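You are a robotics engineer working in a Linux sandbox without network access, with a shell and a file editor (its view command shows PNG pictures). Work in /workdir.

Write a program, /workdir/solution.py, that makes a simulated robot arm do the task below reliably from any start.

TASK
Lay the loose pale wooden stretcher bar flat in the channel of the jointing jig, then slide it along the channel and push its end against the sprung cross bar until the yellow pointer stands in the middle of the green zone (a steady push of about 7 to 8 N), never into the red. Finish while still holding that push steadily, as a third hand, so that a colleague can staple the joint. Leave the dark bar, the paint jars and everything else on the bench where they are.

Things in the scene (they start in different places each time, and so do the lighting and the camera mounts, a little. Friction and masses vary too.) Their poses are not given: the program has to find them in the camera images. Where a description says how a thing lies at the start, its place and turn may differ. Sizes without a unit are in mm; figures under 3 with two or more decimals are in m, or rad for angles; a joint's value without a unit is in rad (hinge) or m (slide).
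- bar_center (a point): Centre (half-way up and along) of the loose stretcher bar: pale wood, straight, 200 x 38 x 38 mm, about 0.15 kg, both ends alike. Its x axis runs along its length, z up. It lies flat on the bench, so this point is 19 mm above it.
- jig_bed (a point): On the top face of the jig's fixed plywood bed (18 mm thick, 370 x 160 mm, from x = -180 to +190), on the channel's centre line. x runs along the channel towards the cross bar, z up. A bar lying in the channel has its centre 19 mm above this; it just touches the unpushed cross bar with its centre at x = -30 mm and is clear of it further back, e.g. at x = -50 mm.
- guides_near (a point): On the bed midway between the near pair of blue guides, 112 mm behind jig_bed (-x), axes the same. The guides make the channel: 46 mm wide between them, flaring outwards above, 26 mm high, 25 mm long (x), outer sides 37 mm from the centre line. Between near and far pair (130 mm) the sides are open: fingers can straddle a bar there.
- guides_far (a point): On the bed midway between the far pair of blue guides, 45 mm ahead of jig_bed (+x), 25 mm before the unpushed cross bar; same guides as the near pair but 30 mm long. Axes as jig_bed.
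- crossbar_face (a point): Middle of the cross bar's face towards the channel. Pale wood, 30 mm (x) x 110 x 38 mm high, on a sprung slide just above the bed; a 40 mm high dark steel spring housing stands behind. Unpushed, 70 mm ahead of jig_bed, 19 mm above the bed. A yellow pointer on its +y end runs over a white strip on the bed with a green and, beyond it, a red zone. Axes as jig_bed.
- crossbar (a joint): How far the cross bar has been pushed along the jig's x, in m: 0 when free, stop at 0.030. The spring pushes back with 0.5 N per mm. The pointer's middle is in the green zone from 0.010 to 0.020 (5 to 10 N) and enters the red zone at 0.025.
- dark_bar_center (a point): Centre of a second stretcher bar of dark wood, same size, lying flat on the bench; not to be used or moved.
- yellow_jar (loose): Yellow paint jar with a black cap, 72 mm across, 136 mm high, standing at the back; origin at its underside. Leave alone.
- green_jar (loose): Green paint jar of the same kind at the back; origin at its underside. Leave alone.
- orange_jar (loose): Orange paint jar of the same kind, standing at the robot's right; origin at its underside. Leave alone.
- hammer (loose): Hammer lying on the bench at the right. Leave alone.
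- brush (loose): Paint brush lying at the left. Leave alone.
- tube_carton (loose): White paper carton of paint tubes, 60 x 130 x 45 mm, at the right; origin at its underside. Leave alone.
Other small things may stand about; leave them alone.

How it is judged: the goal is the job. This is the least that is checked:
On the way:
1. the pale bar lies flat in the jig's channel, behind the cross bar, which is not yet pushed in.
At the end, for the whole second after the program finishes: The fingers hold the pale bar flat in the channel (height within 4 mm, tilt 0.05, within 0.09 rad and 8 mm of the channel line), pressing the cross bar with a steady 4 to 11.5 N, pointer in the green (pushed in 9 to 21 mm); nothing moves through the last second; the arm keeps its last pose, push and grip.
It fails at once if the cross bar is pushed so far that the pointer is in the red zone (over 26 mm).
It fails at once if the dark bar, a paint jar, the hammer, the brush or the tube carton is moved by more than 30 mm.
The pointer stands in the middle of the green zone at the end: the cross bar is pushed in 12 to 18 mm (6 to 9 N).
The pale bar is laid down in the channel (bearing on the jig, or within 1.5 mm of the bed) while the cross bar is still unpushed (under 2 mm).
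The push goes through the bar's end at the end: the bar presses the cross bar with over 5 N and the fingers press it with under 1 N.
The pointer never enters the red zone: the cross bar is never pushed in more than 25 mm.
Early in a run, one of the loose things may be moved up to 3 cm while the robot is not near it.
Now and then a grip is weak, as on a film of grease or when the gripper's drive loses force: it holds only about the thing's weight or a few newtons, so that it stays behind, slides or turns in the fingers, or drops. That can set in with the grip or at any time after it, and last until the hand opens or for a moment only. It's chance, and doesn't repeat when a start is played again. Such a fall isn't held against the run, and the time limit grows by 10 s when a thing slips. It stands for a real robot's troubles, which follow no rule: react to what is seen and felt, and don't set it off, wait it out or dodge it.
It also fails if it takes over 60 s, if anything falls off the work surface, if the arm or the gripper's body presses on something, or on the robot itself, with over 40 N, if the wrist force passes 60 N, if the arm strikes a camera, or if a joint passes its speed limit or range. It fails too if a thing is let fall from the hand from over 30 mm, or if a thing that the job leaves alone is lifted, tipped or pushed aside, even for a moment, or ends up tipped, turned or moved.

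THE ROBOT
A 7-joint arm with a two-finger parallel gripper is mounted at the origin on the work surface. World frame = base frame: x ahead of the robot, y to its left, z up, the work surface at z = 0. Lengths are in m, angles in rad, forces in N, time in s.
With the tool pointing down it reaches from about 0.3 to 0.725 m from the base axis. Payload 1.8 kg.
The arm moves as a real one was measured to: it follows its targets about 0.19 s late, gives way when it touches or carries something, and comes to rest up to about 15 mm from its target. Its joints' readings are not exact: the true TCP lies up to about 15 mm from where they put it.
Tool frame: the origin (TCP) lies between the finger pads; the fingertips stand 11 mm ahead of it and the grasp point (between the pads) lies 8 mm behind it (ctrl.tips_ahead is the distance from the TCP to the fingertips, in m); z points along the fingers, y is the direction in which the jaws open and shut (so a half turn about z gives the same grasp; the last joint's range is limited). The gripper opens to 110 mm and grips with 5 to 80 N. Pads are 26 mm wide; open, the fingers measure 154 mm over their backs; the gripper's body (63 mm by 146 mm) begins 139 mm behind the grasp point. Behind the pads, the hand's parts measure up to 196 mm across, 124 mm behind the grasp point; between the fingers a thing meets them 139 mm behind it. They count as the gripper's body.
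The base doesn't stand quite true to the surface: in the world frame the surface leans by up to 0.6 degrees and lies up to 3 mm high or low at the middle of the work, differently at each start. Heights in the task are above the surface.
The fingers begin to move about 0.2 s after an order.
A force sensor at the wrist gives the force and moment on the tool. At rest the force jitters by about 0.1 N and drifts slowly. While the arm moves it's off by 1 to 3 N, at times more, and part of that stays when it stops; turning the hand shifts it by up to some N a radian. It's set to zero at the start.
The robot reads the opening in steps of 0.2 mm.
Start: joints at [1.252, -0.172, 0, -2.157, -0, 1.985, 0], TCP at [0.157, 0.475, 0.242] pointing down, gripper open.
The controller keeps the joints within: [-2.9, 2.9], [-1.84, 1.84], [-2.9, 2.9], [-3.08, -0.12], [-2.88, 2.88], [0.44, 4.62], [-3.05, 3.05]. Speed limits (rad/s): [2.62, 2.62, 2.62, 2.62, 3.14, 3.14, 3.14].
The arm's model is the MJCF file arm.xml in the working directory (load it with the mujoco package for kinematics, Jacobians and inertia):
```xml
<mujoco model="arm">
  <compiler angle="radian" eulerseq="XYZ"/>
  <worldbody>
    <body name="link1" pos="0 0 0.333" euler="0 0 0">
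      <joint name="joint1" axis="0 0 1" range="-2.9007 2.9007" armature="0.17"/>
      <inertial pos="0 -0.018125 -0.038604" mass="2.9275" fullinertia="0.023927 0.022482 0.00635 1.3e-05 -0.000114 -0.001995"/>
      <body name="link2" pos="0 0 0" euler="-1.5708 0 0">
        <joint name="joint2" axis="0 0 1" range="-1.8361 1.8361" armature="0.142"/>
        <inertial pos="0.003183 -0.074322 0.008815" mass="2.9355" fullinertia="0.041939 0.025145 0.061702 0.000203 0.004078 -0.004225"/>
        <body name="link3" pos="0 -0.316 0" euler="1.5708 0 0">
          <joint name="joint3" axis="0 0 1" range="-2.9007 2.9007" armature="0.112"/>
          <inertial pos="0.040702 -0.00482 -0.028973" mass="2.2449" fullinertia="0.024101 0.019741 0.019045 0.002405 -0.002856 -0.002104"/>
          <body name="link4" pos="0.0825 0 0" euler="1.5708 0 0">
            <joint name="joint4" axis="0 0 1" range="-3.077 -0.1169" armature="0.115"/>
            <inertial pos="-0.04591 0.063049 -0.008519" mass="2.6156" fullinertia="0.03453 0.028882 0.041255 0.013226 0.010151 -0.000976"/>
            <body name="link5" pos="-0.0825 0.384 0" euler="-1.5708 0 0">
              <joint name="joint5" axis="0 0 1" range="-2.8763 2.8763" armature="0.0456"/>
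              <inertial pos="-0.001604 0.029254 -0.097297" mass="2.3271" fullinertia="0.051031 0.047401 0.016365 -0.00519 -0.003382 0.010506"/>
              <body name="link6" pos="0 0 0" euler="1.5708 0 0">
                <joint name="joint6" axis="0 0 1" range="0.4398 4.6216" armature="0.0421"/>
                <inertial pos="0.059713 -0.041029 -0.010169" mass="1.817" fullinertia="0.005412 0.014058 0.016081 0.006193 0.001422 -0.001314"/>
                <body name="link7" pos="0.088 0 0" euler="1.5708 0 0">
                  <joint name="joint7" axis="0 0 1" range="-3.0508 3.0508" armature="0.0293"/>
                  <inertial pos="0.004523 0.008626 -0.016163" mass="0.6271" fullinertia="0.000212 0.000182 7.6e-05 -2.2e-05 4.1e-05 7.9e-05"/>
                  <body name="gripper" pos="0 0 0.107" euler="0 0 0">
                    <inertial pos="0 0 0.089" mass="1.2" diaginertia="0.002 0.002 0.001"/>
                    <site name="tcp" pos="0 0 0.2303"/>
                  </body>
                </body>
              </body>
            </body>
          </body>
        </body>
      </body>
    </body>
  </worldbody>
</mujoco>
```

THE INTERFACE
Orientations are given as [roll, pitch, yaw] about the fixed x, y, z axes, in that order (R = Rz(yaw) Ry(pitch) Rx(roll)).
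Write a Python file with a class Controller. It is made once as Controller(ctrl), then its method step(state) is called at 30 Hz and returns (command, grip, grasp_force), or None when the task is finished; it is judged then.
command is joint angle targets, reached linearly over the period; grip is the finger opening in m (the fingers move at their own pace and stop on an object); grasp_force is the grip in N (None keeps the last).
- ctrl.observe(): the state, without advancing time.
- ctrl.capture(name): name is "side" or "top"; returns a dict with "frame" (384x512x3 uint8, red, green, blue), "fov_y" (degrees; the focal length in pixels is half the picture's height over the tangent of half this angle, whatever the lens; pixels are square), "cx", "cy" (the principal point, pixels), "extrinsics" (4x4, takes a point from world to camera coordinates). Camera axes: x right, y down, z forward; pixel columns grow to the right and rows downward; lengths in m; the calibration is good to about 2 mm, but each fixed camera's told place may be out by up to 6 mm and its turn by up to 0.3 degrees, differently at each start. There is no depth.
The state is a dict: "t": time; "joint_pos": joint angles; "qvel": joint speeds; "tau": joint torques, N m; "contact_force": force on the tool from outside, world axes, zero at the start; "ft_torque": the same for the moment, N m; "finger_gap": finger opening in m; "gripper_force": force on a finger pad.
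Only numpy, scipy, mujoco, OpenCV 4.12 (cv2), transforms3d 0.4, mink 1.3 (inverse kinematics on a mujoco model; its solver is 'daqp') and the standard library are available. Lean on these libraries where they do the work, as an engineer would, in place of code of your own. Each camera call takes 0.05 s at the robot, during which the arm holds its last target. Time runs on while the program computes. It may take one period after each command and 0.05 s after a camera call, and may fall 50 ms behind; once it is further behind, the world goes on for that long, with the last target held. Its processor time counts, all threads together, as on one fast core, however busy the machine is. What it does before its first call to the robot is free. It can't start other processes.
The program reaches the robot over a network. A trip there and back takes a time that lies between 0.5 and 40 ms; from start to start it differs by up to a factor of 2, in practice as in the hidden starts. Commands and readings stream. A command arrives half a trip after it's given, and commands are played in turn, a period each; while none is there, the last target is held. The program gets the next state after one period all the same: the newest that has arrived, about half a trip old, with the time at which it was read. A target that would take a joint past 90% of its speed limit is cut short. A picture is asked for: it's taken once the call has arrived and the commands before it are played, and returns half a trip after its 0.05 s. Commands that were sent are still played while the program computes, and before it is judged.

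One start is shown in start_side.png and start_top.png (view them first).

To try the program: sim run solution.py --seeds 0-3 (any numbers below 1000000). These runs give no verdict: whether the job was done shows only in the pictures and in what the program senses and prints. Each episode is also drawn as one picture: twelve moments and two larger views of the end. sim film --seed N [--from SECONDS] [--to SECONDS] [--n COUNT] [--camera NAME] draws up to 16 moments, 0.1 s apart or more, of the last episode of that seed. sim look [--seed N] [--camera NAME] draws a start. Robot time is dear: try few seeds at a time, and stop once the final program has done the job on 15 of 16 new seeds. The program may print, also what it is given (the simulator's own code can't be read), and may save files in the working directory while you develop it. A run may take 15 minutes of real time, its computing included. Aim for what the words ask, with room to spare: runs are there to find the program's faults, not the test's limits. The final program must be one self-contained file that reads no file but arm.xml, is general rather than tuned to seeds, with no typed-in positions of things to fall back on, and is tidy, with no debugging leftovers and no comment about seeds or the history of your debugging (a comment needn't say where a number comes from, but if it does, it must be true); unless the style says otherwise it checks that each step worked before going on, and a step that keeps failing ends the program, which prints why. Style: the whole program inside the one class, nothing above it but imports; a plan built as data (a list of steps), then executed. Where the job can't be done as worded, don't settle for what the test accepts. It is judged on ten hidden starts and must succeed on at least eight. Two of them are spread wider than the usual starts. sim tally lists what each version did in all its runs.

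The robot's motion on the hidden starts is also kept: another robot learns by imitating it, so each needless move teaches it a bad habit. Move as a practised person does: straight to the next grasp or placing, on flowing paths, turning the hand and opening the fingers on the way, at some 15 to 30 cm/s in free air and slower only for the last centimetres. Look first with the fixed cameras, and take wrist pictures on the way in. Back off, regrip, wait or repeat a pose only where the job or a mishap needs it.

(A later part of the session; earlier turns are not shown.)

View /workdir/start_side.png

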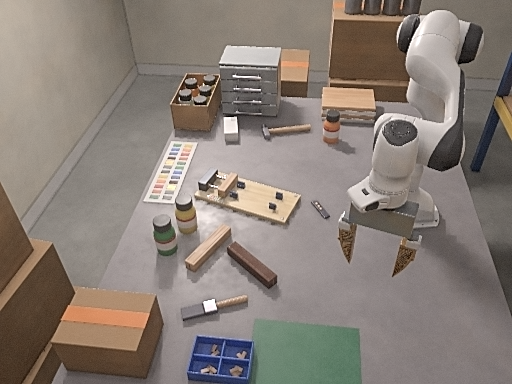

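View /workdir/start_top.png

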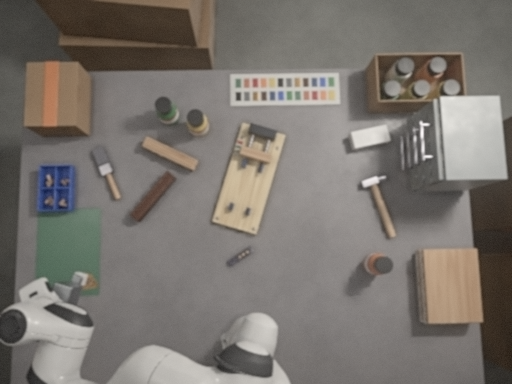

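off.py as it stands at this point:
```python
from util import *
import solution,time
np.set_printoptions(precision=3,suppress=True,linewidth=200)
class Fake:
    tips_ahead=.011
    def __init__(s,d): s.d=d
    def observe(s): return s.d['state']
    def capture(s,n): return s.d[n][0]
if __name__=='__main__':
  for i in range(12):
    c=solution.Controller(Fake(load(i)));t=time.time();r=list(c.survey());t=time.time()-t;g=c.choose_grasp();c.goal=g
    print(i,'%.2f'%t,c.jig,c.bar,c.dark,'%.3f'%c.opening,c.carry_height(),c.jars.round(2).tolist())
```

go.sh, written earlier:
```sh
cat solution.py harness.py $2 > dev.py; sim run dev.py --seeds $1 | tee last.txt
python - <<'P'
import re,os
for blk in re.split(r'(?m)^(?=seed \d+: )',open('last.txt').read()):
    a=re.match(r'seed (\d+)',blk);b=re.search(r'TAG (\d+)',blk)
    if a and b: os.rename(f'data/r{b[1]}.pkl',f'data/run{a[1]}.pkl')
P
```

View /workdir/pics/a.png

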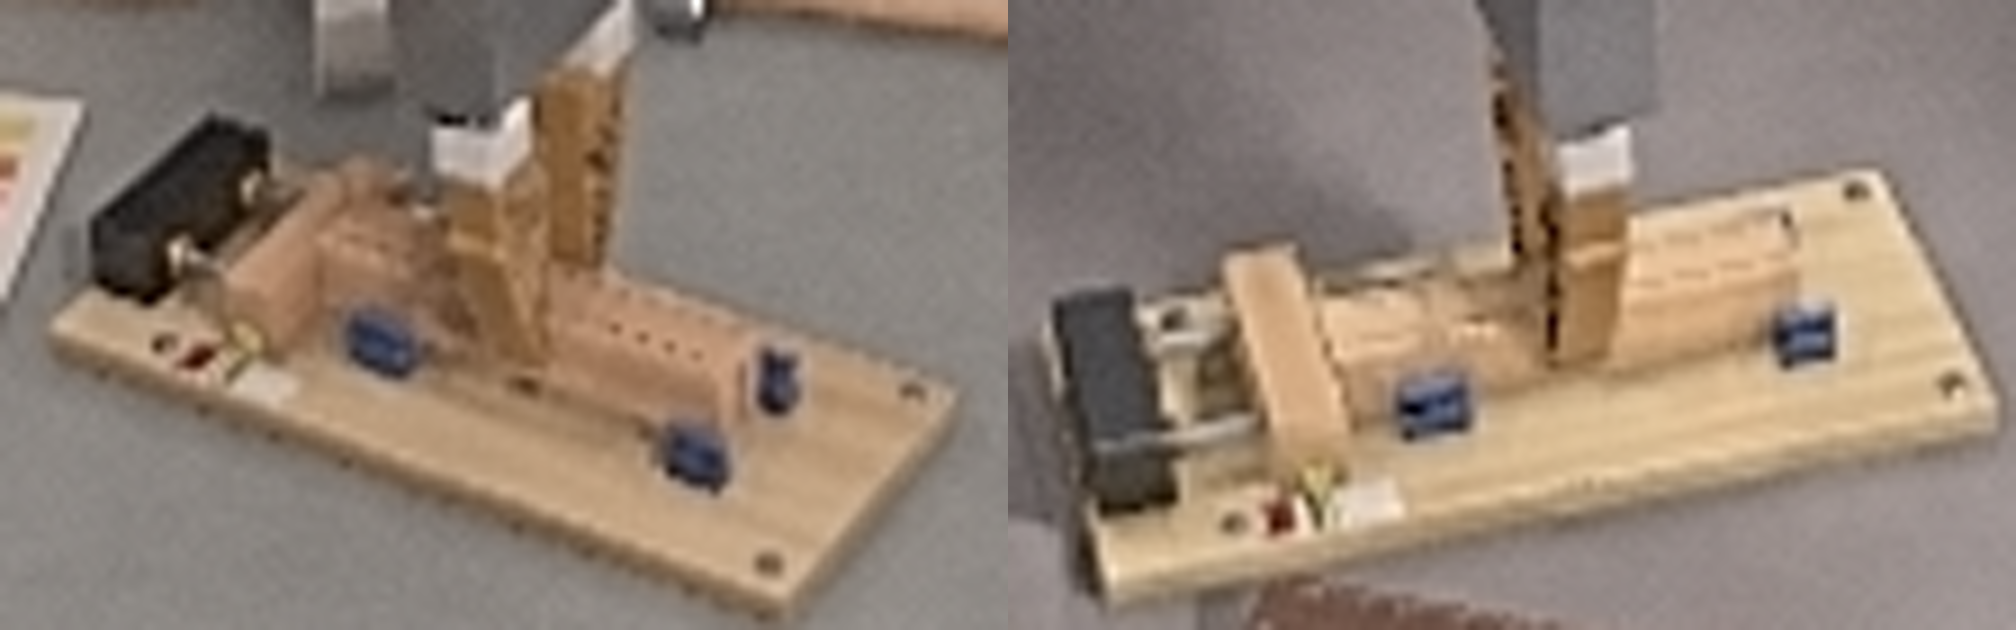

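```bash
cd /workdir; cat > t5.py <<'E'
from off import *
R=[]
for i in range(12):
    c=solution.Controller(Fake(load(i)));list(c.survey());P=c.jig_parts();r=[]
    for shot in (c.first['side'],c.shifted(c.first['top'],c.top_shift)):
      for idx in([0],[1],[2],[3,5],[4,6]):
        p,s=c.fit_flat(shot,[P[k] for k in idx],c.jig,.008,.0,c.placed([P[k] for k in range(7) if k not in idx],c.jig));r+=list((p-c.jig)[:2]*1e3)
    R.append(r)
np.set_printoptions(precision=1);print(np.array(R));print(np.median(R,0))
E
python t5.py
cat > probe.py <<'E'

B2=Controller
class Controller(B2):
    def correct(s,speed):
        if getattr(s,'side',None) is None: return B2.correct(s,speed)
        t=s.trim.copy();m=s.mode;s.mode='free';B2.correct(s,speed);s.mode=m
        A=s.turned(s.jig[3]);d=(s.trim-t)[:3]@A;F=s.contact()
        d[1]=np.clip(.005*(F[1]+s.side),-.008,.008)*s.DT
        d[2]=(.005*(F[2]-2) if s.vz is None else s.vz)*s.DT
        s.trim[:3]=t[:3]+A@d
    def push(s):
        out=[]
        def run(side,vz,T,tag):
            s.side=side;s.vz=vz;r=[]
            for i in range(int(T*30)):
                yield
                if i%10==9:r.append('%.1f/%.1f'%tuple(s.bar_in_jig()[1:]*1e3))
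            print(tag,' '.join(r) if vz else r[-1],s.contact(),(s.state['ft_torque']@s.turned(s.jig[3])*100).round())
        yield from run(-2.5,None,2.5,'right');yield from run(2.5,None,2.5,'left')
        if int(s.jig[0]*1e3)%1==0 and FULL:
            yield from run(1.5,.005,5,'left up');yield from run(-1.5,0,3,'over');yield from run(-1.5,.003,3,'right up');yield from run(-1.,-.005,7,'right down')
E
(echo FULL=True; cat probe.py) > p1.py; (echo FULL=False; cat probe.py) > p0.py; bash go.sh 0 p1.py | grep -v fit;  bash go.sh 2-6 p0.py | grep -E "seed|carry|lay|left|right|fail"
```

```text
[[  1.9  -0.6  -1.6  -2.2  -0.3   1.3   0.3  -4.6  -0.6  -4.6   0.    0.6  -0.3  -1.6  -1.9  -5.3   0.   -1.3  -1.9  -2.2]
 [ -0.6  -1.1  -0.8   1.1  -0.6   2.9   4.  -10.6   0.6  -1.    0.    0.3   0.6   0.    0.   -0.3  -0.3  -0.3   0.    0. ]
 [  1.3   0.   -1.3  -1.9  -0.3  -1.    0.   -6.4  -2.6  -1.    1.3   0.3   0.3   1.    0.6   1.   -0.3  -0.3  -1.3  -1.9]
 [ -0.3   0.6  -0.3  -4.3   0.    0.    0.3  -4.3  -0.5  -7.7   0.3   0.3   1.    0.6   0.6  -0.5  -2.6   0.3  -2.7   1. ]
 [  1.6  -0.3  -1.8  -1.    0.   -1.6   0.   -3.2  -1.6  -0.6   0.6  -0.6   0.3  -2.4   0.5   0.6   0.3   0.3   0.3   0. ]
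 [  3.7   1.   -0.3  -0.3  -1.   -2.9  -0.6  -3.8   1.4  -2.1   1.   -0.3  -0.3   0.   -0.6  -6.4  -0.3  -1.    1.3  -1.3]
 [  1.    0.6   0.6   4.   -0.3   0.3   0.   -2.1   0.    0.   -1.   -0.3   1.    0.   -1.   -5.   -0.3   1.    0.    0.6]
 [  2.7  -0.6   1.3   0.5  -0.3   0.6  -1.9  -8.3   0.3  -1.    1.3   0.   -0.3   1.9   1.3  -2.2  -2.1   0.3  -1.3   0.6]
 [ -1.    0.    0.   -0.3   0.2   4.6   0.3  -1.8  -1.    2.2  -0.3  -1.    0.6  -1.6  -0.6  -2.4  -0.3   1.6  -1.3   3.4]
 [ -3.8  -0.3  -3.4   5.8   0.    1.    2.1  -1.9   1.9  -2.2   0.6   0.   -0.6  -0.3  -0.3  -1.3   0.    0.6  -1.    1. ]
 [  1.9   0.    0.    1.   -1.    0.2   0.   -8.6   0.3  -2.2  -0.3   0.3  -0.6  -2.4  -1.   -3.4  -0.5  -0.2   0.   -1. ]
 [ -0.6   1.3   0.   -0.3   1.6   0.3  -0.6  -0.6  -1.   -1.    0.   -0.6   0.3  -0.3   0.6   2.9  -0.3   1.8   3.    3.4]]
[ 1.1  0.  -0.3 -0.3 -0.3  0.3  0.  -4.1 -0.2 -1.   0.2  0.   0.3 -0.2 -0.2 -1.8 -0.3  0.3 -0.5  0.3]
seed 0: ran (33.09 s, 0.28 s of it while the program computed)
  peaks (forces smoothed over 0.04 s; joint_speed as a share of its limit): {'wrist_N': 7.35, 'joint_speed': 0.2}
  printed:
    0.46 survey  bias [0. 0. 0.] inhand [0. 0. 0.] open 110
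    3.73 reach  bias [-9.9  2.8 -4.3] inhand [0. 0. 0.] open 75
    4.17 grip  bias [-9.9  2.8 -4.3] inhand [-1.2  0.   5.7] open 0
    6.87 carry  bias [-4.9  7.4 -5.2] inhand [-1.2  0.   5.7] open 0 bar [-50.7   9.1  87.5] F [-0.6 -0.3 -1.8]
    8.71 lay  bias [-4.9  7.4 -5.2] inhand [-1.2  0.   5.7] open 0 bar [-48.3  -2.6  24.6] F [-0.3 -0.7  3.6]
    right -9.8/22.0 [-0.6  2.6  0.6] [100.  14. -23.]
    left -5.7/15.4 [ 0.2 -2.   2.2] [-61.   2.  -7.]
    left up -5.7/15.4 -5.7/15.3 -5.7/15.3 -5.4/15.4 -4.9/15.4 -4.7/15.5 -4.6/15.6 -4.6/16.0 -4.6/16.8 -4.6/17.4 -4.6/19.2 -4.6/20.9 -4.6/22.6 -4.7/24.7 -4.7/26.5 [ 0.2 -1.7 -0.3] [-54.  -8. -15.]
    over -9.7/28.6 [ 0.1  1.5 -0.1] [ 52.  -9. -11.]
    right up -9.8/28.8 -11.5/30.1 -12.9/31.5 -13.6/32.7 -14.2/33.8 -14.7/34.9 -15.2/35.9 -15.7/36.8 -16.2/37.8 [0.2 1.3 0.4] [ 50.  -7. -12.]
    right down -16.4/38.3 -16.5/38.3 -16.4/38.3 -16.4/38.3 -16.4/38.3 -16.5/38.2 -16.5/38.0 -16.0/37.0 -15.2/35.4 -14.5/33.9 -13.6/32.3 -12.3/30.3 -11.5/29.1 -11.5/29.1 -11.5/28.9 -11.7/28.6 -11.7/28.4 -11.7/28.1 -11.7/27.9 -11.7/27.7 -11.7/27.6 [-0.6  0.9  8.9] [20. 64. -7.]
    31.71 push  bias [-4.9  7.4 -5.2] inhand [-1.2  0.   5.7] open 0 bar [-49.1 -11.7  27.6] F [-0.6  0.9  8.9]
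    TAG 1528841
seed 0 drawn, picture: /workdir/pics/film_20_0.png
1 run
seed 2: ran (17.14 s, 0.2 s of it while the program computed)
       fit carry [ 6.7  1.  -7.2] 0.42
    7.53 carry  bias [ 8.5  7.8 -5.9] inhand [-1.3  0.   6.3] open 0 bar [-44.7   8.  108.9] F [-0.2 -0.2 -1.8]
    10.76 lay  bias [ 8.5  7.8 -5.9] inhand [-1.3  0.   6.3] open 0 bar [-51.7  -7.   28.1] F [-1.  -0.6  2.7]
    right -15.4/15.1 [-0.4  2.7  1.8] [ 96.  10. -19.]
    left -9.8/14.8 [-0.5 -1.5  2.9] [-64.   7.  -4.]
seed 3: ran (15.76 s, 0.22 s of it while the program computed)
       fit carry [  2.5  -3.  -20. ] 0.52
    7.65 carry  bias [-4.7 -4.1 -0.2] inhand [-1.1 -0.   5.9] open 0 bar [-49.    1.9  89.5] F [ 1.1 -0.7 -1.1]
    9.37 lay  bias [-4.7 -4.1 -0.2] inhand [-1.1 -0.   5.9] open 0 bar [-48.4  -3.7  29.6] F [-2.  -0.3  6.8]
    right -12.7/22.9 [-0.3  0.9  0.1] [35. -1. -8.]
    left -10.6/15.7 [ 0.2 -0.3  1.8] [-16. -24.  -3.]
seed 4: ran (14.73 s, 0.3 s of it while the program computed)
       fit carry [ 3.4  5.5 55.2] 0.52
    6.36 carry  bias [-4.8  8.5 -4.7] inhand [-1.3 -0.   5.9] open 0 bar [-52.3   8.4  87. ] F [-1.   0.4 -1.4]
    8.34 lay  bias [-4.8  8.5 -4.7] inhand [-1.3 -0.   5.9] open 0 bar [-49.4   0.5  17.7] F [-2.2 -0.4  7. ]
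    right -7.4/17.8 [0.8 2.4 1.5] [ 90. -51.  16.]
    left -2.8/17.8 [-0.1 -0.3  2.1] [-18. -19.  -1.]
seed 5: ran (14.68 s, 0.28 s of it while the program computed)
       fit carry [ 4.7  6.  -8.8] 0.46
    6.59 carry  bias [-2.2  7.7 -3.4] inhand [-0.7  0.   6. ] open 0 bar [-48.7   9.9  86.8] F [ 0.   0.2 -1.6]
    8.30 lay  bias [-2.2  7.7 -3.4] inhand [-0.7  0.   6. ] open 0 bar [-47.7  -3.7  28.2] F [-1.5 -0.8  7.2]
    right -13.2/22.0 [-0.5  3.3  0.6] [103.   7. -23.]
    left -7.7/14.8 [-0.5 -1.1  2.3] [-54.   6.  -2.]
seed 6: ran (14.77 s, 0.19 s of it while the program computed)
       fit carry [7.7 0.  6.4] 0.52
    6.78 carry  bias [ 1.1  0.4 -1.3] inhand [-0.8  0.   6.3] open 0 bar [-44.2   5.8  88.1] F [-0.3  0.5 -1.4]
    8.39 lay  bias [ 1.1  0.4 -1.3] inhand [-0.8  0.   6.3] open 0 bar [-49.4   0.1  31.4] F [-1.2  0.2  4.9]
    right -9.6/20.9 [-1.1  3.   0.6] [109.  20. -10.]
    left -4.6/18.4 [-0.3 -1.1  1.9] [-31.  21.   6.]
seed 2 drawn, picture: /workdir/pics/film_25_2.png
seed 3 drawn, picture: /workdir/pics/film_25_3.png
seed 4 drawn, picture: /workdir/pics/film_25_4.png
seed 5 drawn, picture: /workdir/pics/film_25_5.png
seed 6 drawn, picture: /workdir/pics/film_25_6.png
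```

```bash
cd /workdir; cat > t6.py <<'E'
from off import *
rows=[]
for i in (3,5):
    D=pickle.load(open(f'data/run{i}.pkl','rb'));c=solution.Controller(Fake(load(i)));c.jig=D['jig'];ref=D['pics'][1];pc=[p for p in D['pics'] if p['phase']=='carry'][0];c.first={'side':ref}
    c.bias=pc['bias'];c.in_hand=pc['in_hand'];c.find_held_bar(pc)
    u,v=proj(ref,c.jig[:3]+[0,0,.03]).astype(int)-[52,32];ims=[]
    bar=c.box(c.BAR)@pc['axes'].T+pc['tcp']+c.bias+pc['axes']@c.in_hand
    for sh,parts in((ref,c.placed(c.jig_parts(),c.jig)),(pc,[bar])):
        im=cv2.resize(sh['frame'][v:v+64,u:u+100],None,fx=10,fy=10,interpolation=cv2.INTER_CUBIC)
        for a in (proj(sh,c.outline(sh,parts)[0])-[u,v]+.5)*10: cv2.circle(im,tuple(a.astype(int).tolist()),2,(0,255,0),-1)
        ims.append(im)
    rows.append(np.hstack(ims))
cv2.imwrite('pics/a.png',np.vstack(rows)[:,:,::-1])
E
python t6.py
```

View /workdir/pics/a.png

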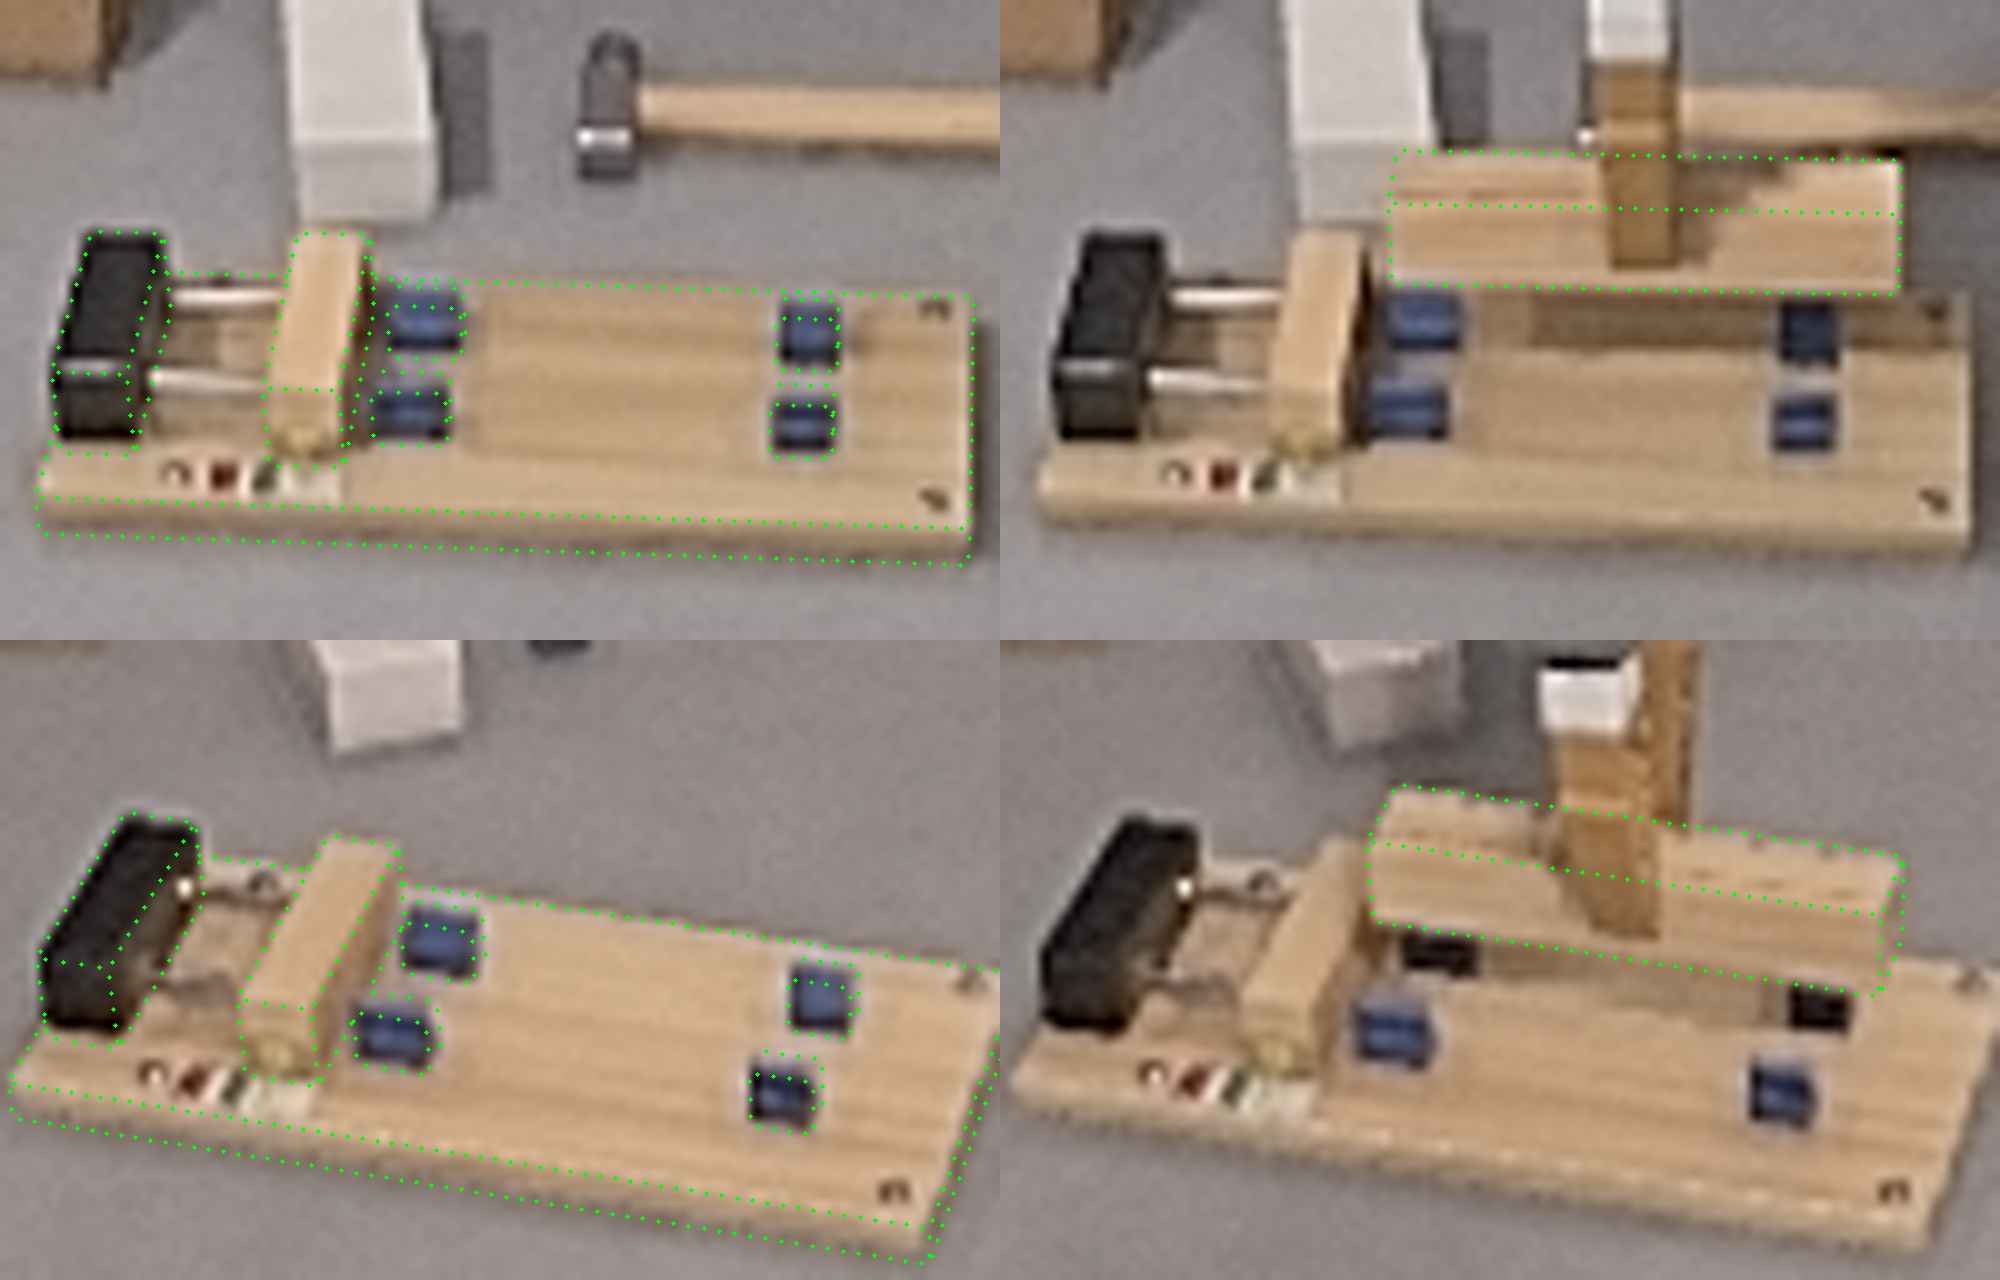

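```bash
cd /workdir; cat > t7.py <<'E'
from off import *
from itertools import product
np.set_printoptions(precision=1)
truth={0:(-7.5,15.4),1:(-5.5,17.7),2:(-12.5,15),3:(-12.5,15.7),4:(-5,17.8),5:(-10.5,14.8),6:(-7,18.4)}
M0=solution.Controller.COLOUR_MIX.copy()
def guides(c):
    o=[]
    for x in((-0.1245, -0.0995), (0.03, 0.06)):
        for s in(-1,1):
            o.append(c.box((x,(.023*s,.037*s),(0,.012))));o.append(np.array([[a,s*(y+dy),z] for a in x for y in(.024,.028) for dy,z in((0,.012),(.009,.025))]))
    return o
res={}
for i,(y,z) in truth.items():
    D=pickle.load(open(f'data/run{i}.pkl','rb'));c=solution.Controller(Fake(load(i)));c.jig=D['jig'];ref=D['pics'][1];pc=[p for p in D['pics'] if p['phase']=='carry'][0];c.first={'side':ref};J=c.turned(c.jig[3]);P=c.jig_parts();G=guides(c)
    res.setdefault('truth',[]).append(y);res.setdefault('apparent',[]).append(y-1.25*(z-19))
    for w in(1,.3,0):
        c.COLOUR_MIX=M0*np.float32([[w],[1],[1]])
        for n,parts,hid in(('all',P[:2]+G,[P[2]]),('bed',P[:1],P[1:]),('guides',G,P[1:2])):
            p,s=c.fit_flat(ref,parts,c.jig,.01,.03,c.placed(hid,c.jig));res.setdefault((n,w),[]).append(((p-c.jig)[:3]@J@[0,1,0]-.04*(p-c.jig)[3])*1e3)
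        c.bias=pc['bias'].copy();c.in_hand=pc['in_hand'];c.find_held_bar(pc);res.setdefault(('bar',w),[]).append((c.bias-D['pics'][-1]['bias'])@J[:,1]*1e3)
    # blue centroid
    f=c.balanced(ref);bl=np.clip((f[...,2]-f[...,0])/f.mean(2)+.1,0,None);d=[]
    for k in range(4):
        m=np.zeros((384*8,512*8),np.uint8)
        for v in c.placed(G[2*k:2*k+2],c.jig): cv2.fillConvexPoly(m,cv2.convexHull(((proj(ref,v)+.5)*8-.5).round().astype(np.int32)),255)
        m=cv2.resize(m,(512,384),interpolation=cv2.INTER_AREA).astype(np.float32);win=cv2.dilate((m>0).astype(np.uint8),np.ones((3,3)))
        a,b=cv2.moments(m),cv2.moments((np.minimum(bl,.3)*win).astype(np.float32));d.append([b['m10']/b['m00']-a['m10']/a['m00'],b['m01']/b['m00']-a['m01']/a['m00']])
    A=np.array([(proj(ref,c.jig[:3]+J[:,k]*.001)-proj(ref,c.jig[:3])) for k in(0,1)]).T
    res.setdefault('blue',[]).append(np.linalg.solve(A,np.mean(d,0))[1])
for k,v in res.items(): v=np.array(v);print(k,v,'%.1f'%v.mean(),'resid sd %.1f'%np.std(np.array(res['apparent'])-v*(-1 if k[0]=='bar' else 1)))
E
python t7.py
```

```text
truth [ -7.5  -5.5 -12.5 -12.5  -5.  -10.5  -7. ] -8.6 resid sd 1.7
apparent [-3.  -3.9 -7.5 -8.4 -3.5 -5.3 -6.2] -5.4 resid sd 0.0
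('all', 1) [ 0.1 -0.3  0.6 -0.  -0.2 -0.   0. ] 0.0 resid sd 2.1
('bed', 1) [ 0.4 -0.5  0.3  0.9 -0.2  1.2  0.4] 0.3 resid sd 2.2
('guides', 1) [-0.8 -0.1  1.  -1.4 -1.2 -0.  -0.5] -0.4 resid sd 2.2
('bar', 1) [0. 0. 0. 0. 0. 0. 0.] 0.0 resid sd 1.9
('all', 0.3) [-0.5 -0.6  0.9 -0.7 -0.9 -0.1  0. ] -0.3 resid sd 2.2
('bed', 0.3) [ 0.2 -0.2  2.2  0.9  0.   0.7  0.3] 0.6 resid sd 2.5
('guides', 0.3) [ 0.2 -0.9  0.8 -0.  -1.2 -1.4  0.3] -0.3 resid sd 2.4
('bar', 0.3) [-6.2  0.7 -0.2  0.5  0.3  1.   0.3] -0.5 resid sd 2.3
('all', 0) [ 1.1 -0.9  4.5  1.3 -1.6  0.3 -0. ] 0.7 resid sd 3.3
('bed', 0) [ 0.6 -1.6  6.   4.4 -1.   2.3  1.4] 1.7 resid sd 4.3
('guides', 0) [ 6.5  0.1  8.4 -0.8 -1.5  2.6  1.7] 2.4 resid sd 4.1
('bar', 0) [-6.2 -3.4  1.9  3.1 -6.3 -6.7 -0.8] -2.6 resid sd 2.2
blue [ nan  nan  nan  nan -4.9  nan  nan] nan resid sd nan
/workdir/t7.py:22: RuntimeWarning: invalid value encountered in divide
  f=c.balanced(ref);bl=np.clip((f[...,2]-f[...,0])/f.mean(2)+.1,0,None);d=[]
```

```bash
cd /workdir; cat > t8.py <<'E'
from off import *
np.set_printoptions(precision=1)
for i in range(7):
    D=pickle.load(open(f'data/run{i}.pkl','rb'));c=solution.Controller(Fake(load(i)));c.jig=D['jig'];c.first={'side':D['pics'][1]}
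    for pc in D['pics'][2:]:
        c.bias=np.zeros(3);c.find_hand(pc);st=pc['st'];v=(fk(st['joint_pos']+.01*st['qvel'])[0]-fk(st['joint_pos'])[0])*100
        ray=pc['tcp']-c.eye(pc);app=c.bias-ray*c.bias[2]/ray[2]
        print(i,pc['phase'],'apparent',app[:2]*1e3,'v',v*1e3, 'dt %.3f'%(st['t']-D['log'][min(pc['i'],len(D['log'])-1)]['t']), 'used',(pc['bias']-ray*pc['bias'][2]/ray[2])[:2]*1e3)
E
python t8.py
```

```text
0 reach apparent [-10.7   6.7] v [  6.9   2.  -50.4] dt 0.075 used [0. 0.]
0 carry apparent [-6.7 16.6] v [  9.3  -2.4 -38.9] dt 0.075 used [-10.7   8.6]
0 end apparent [-6.9 15.3] v [ 0.7 -1.1 -1.2] dt 0.075 used [-5.8 14.2]
1 reach apparent [-9.9  1.5] v [  6.8   3.1 -49.5] dt 0.083 used [0. 0.]
1 carry apparent [-9.5  8.8] v [  9.8  -0.6 -36.7] dt 0.075 used [-10.   2.]
1 push apparent [-9.   8.3] v [-0.  -0.4 -0.3] dt 0.083 used [-8.3  7.3]
1 end apparent [-9.8  7.4] v [ 0.1 -0.   0. ] dt 0.158 used [-8.3  7.3]
2 reach apparent [ 0.8 11.8] v [  6.2   3.5 -50. ] dt 0.067 used [0. 0.]
2 carry apparent [ 6.9 12.5] v [  -0.7   -2.8 -122. ] dt 0.067 used [ 0.7 14.6]
2 end apparent [ 5.7 17.5] v [ 0.   0.4 -0.4] dt 0.075 used [ 7.5 15.3]
3 reach apparent [-7.4 -0.3] v [  4.7   2.2 -54.2] dt 0.083 used [0. 0.]
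3 carry apparent [-3.1 -3.5] v [ 10.5  -4.  -39. ] dt 0.083 used [-7.3  0.2]
3 end apparent [-3.7 -4.5] v [-2.2  7.3  0.1] dt 0.083 used [-4.7 -3.7]
4 reach apparent [-8.6  6.3] v [  4.1   3.1 -49.9] dt 0.083 used [0. 0.]
4 carry apparent [-4.7 13.2] v [  9.3  -0.3 -35.2] dt 0.083 used [-8.7  7.4]
4 end apparent [-5.5 12.3] v [1.2 7.1 0.2] dt 0.083 used [-5.5 14. ]
5 reach apparent [-7.1  3.8] v [  8.1   3.4 -43.8] dt 0.075 used [0. 0.]
5 carry apparent [-3.7 10.6] v [  6.   -2.8 -40. ] dt 0.075 used [-7.3  4.7]
5 end apparent [-4.  11.4] v [ 1.   3.7 -0.1] dt 0.075 used [-2.8 12.1]
6 reach apparent [-6.8  1.6] v [  7.6   1.7 -47.1] dt 0.067 used [0. 0.]
6 carry apparent [-4.2  7.7] v [  8.   -3.2 -37.2] dt 0.075 used [-6.8  2.1]
6 end apparent [-3.4  4.7] v [1.9 4.8 0.1] dt 0.067 used [0.9 2. ]
```

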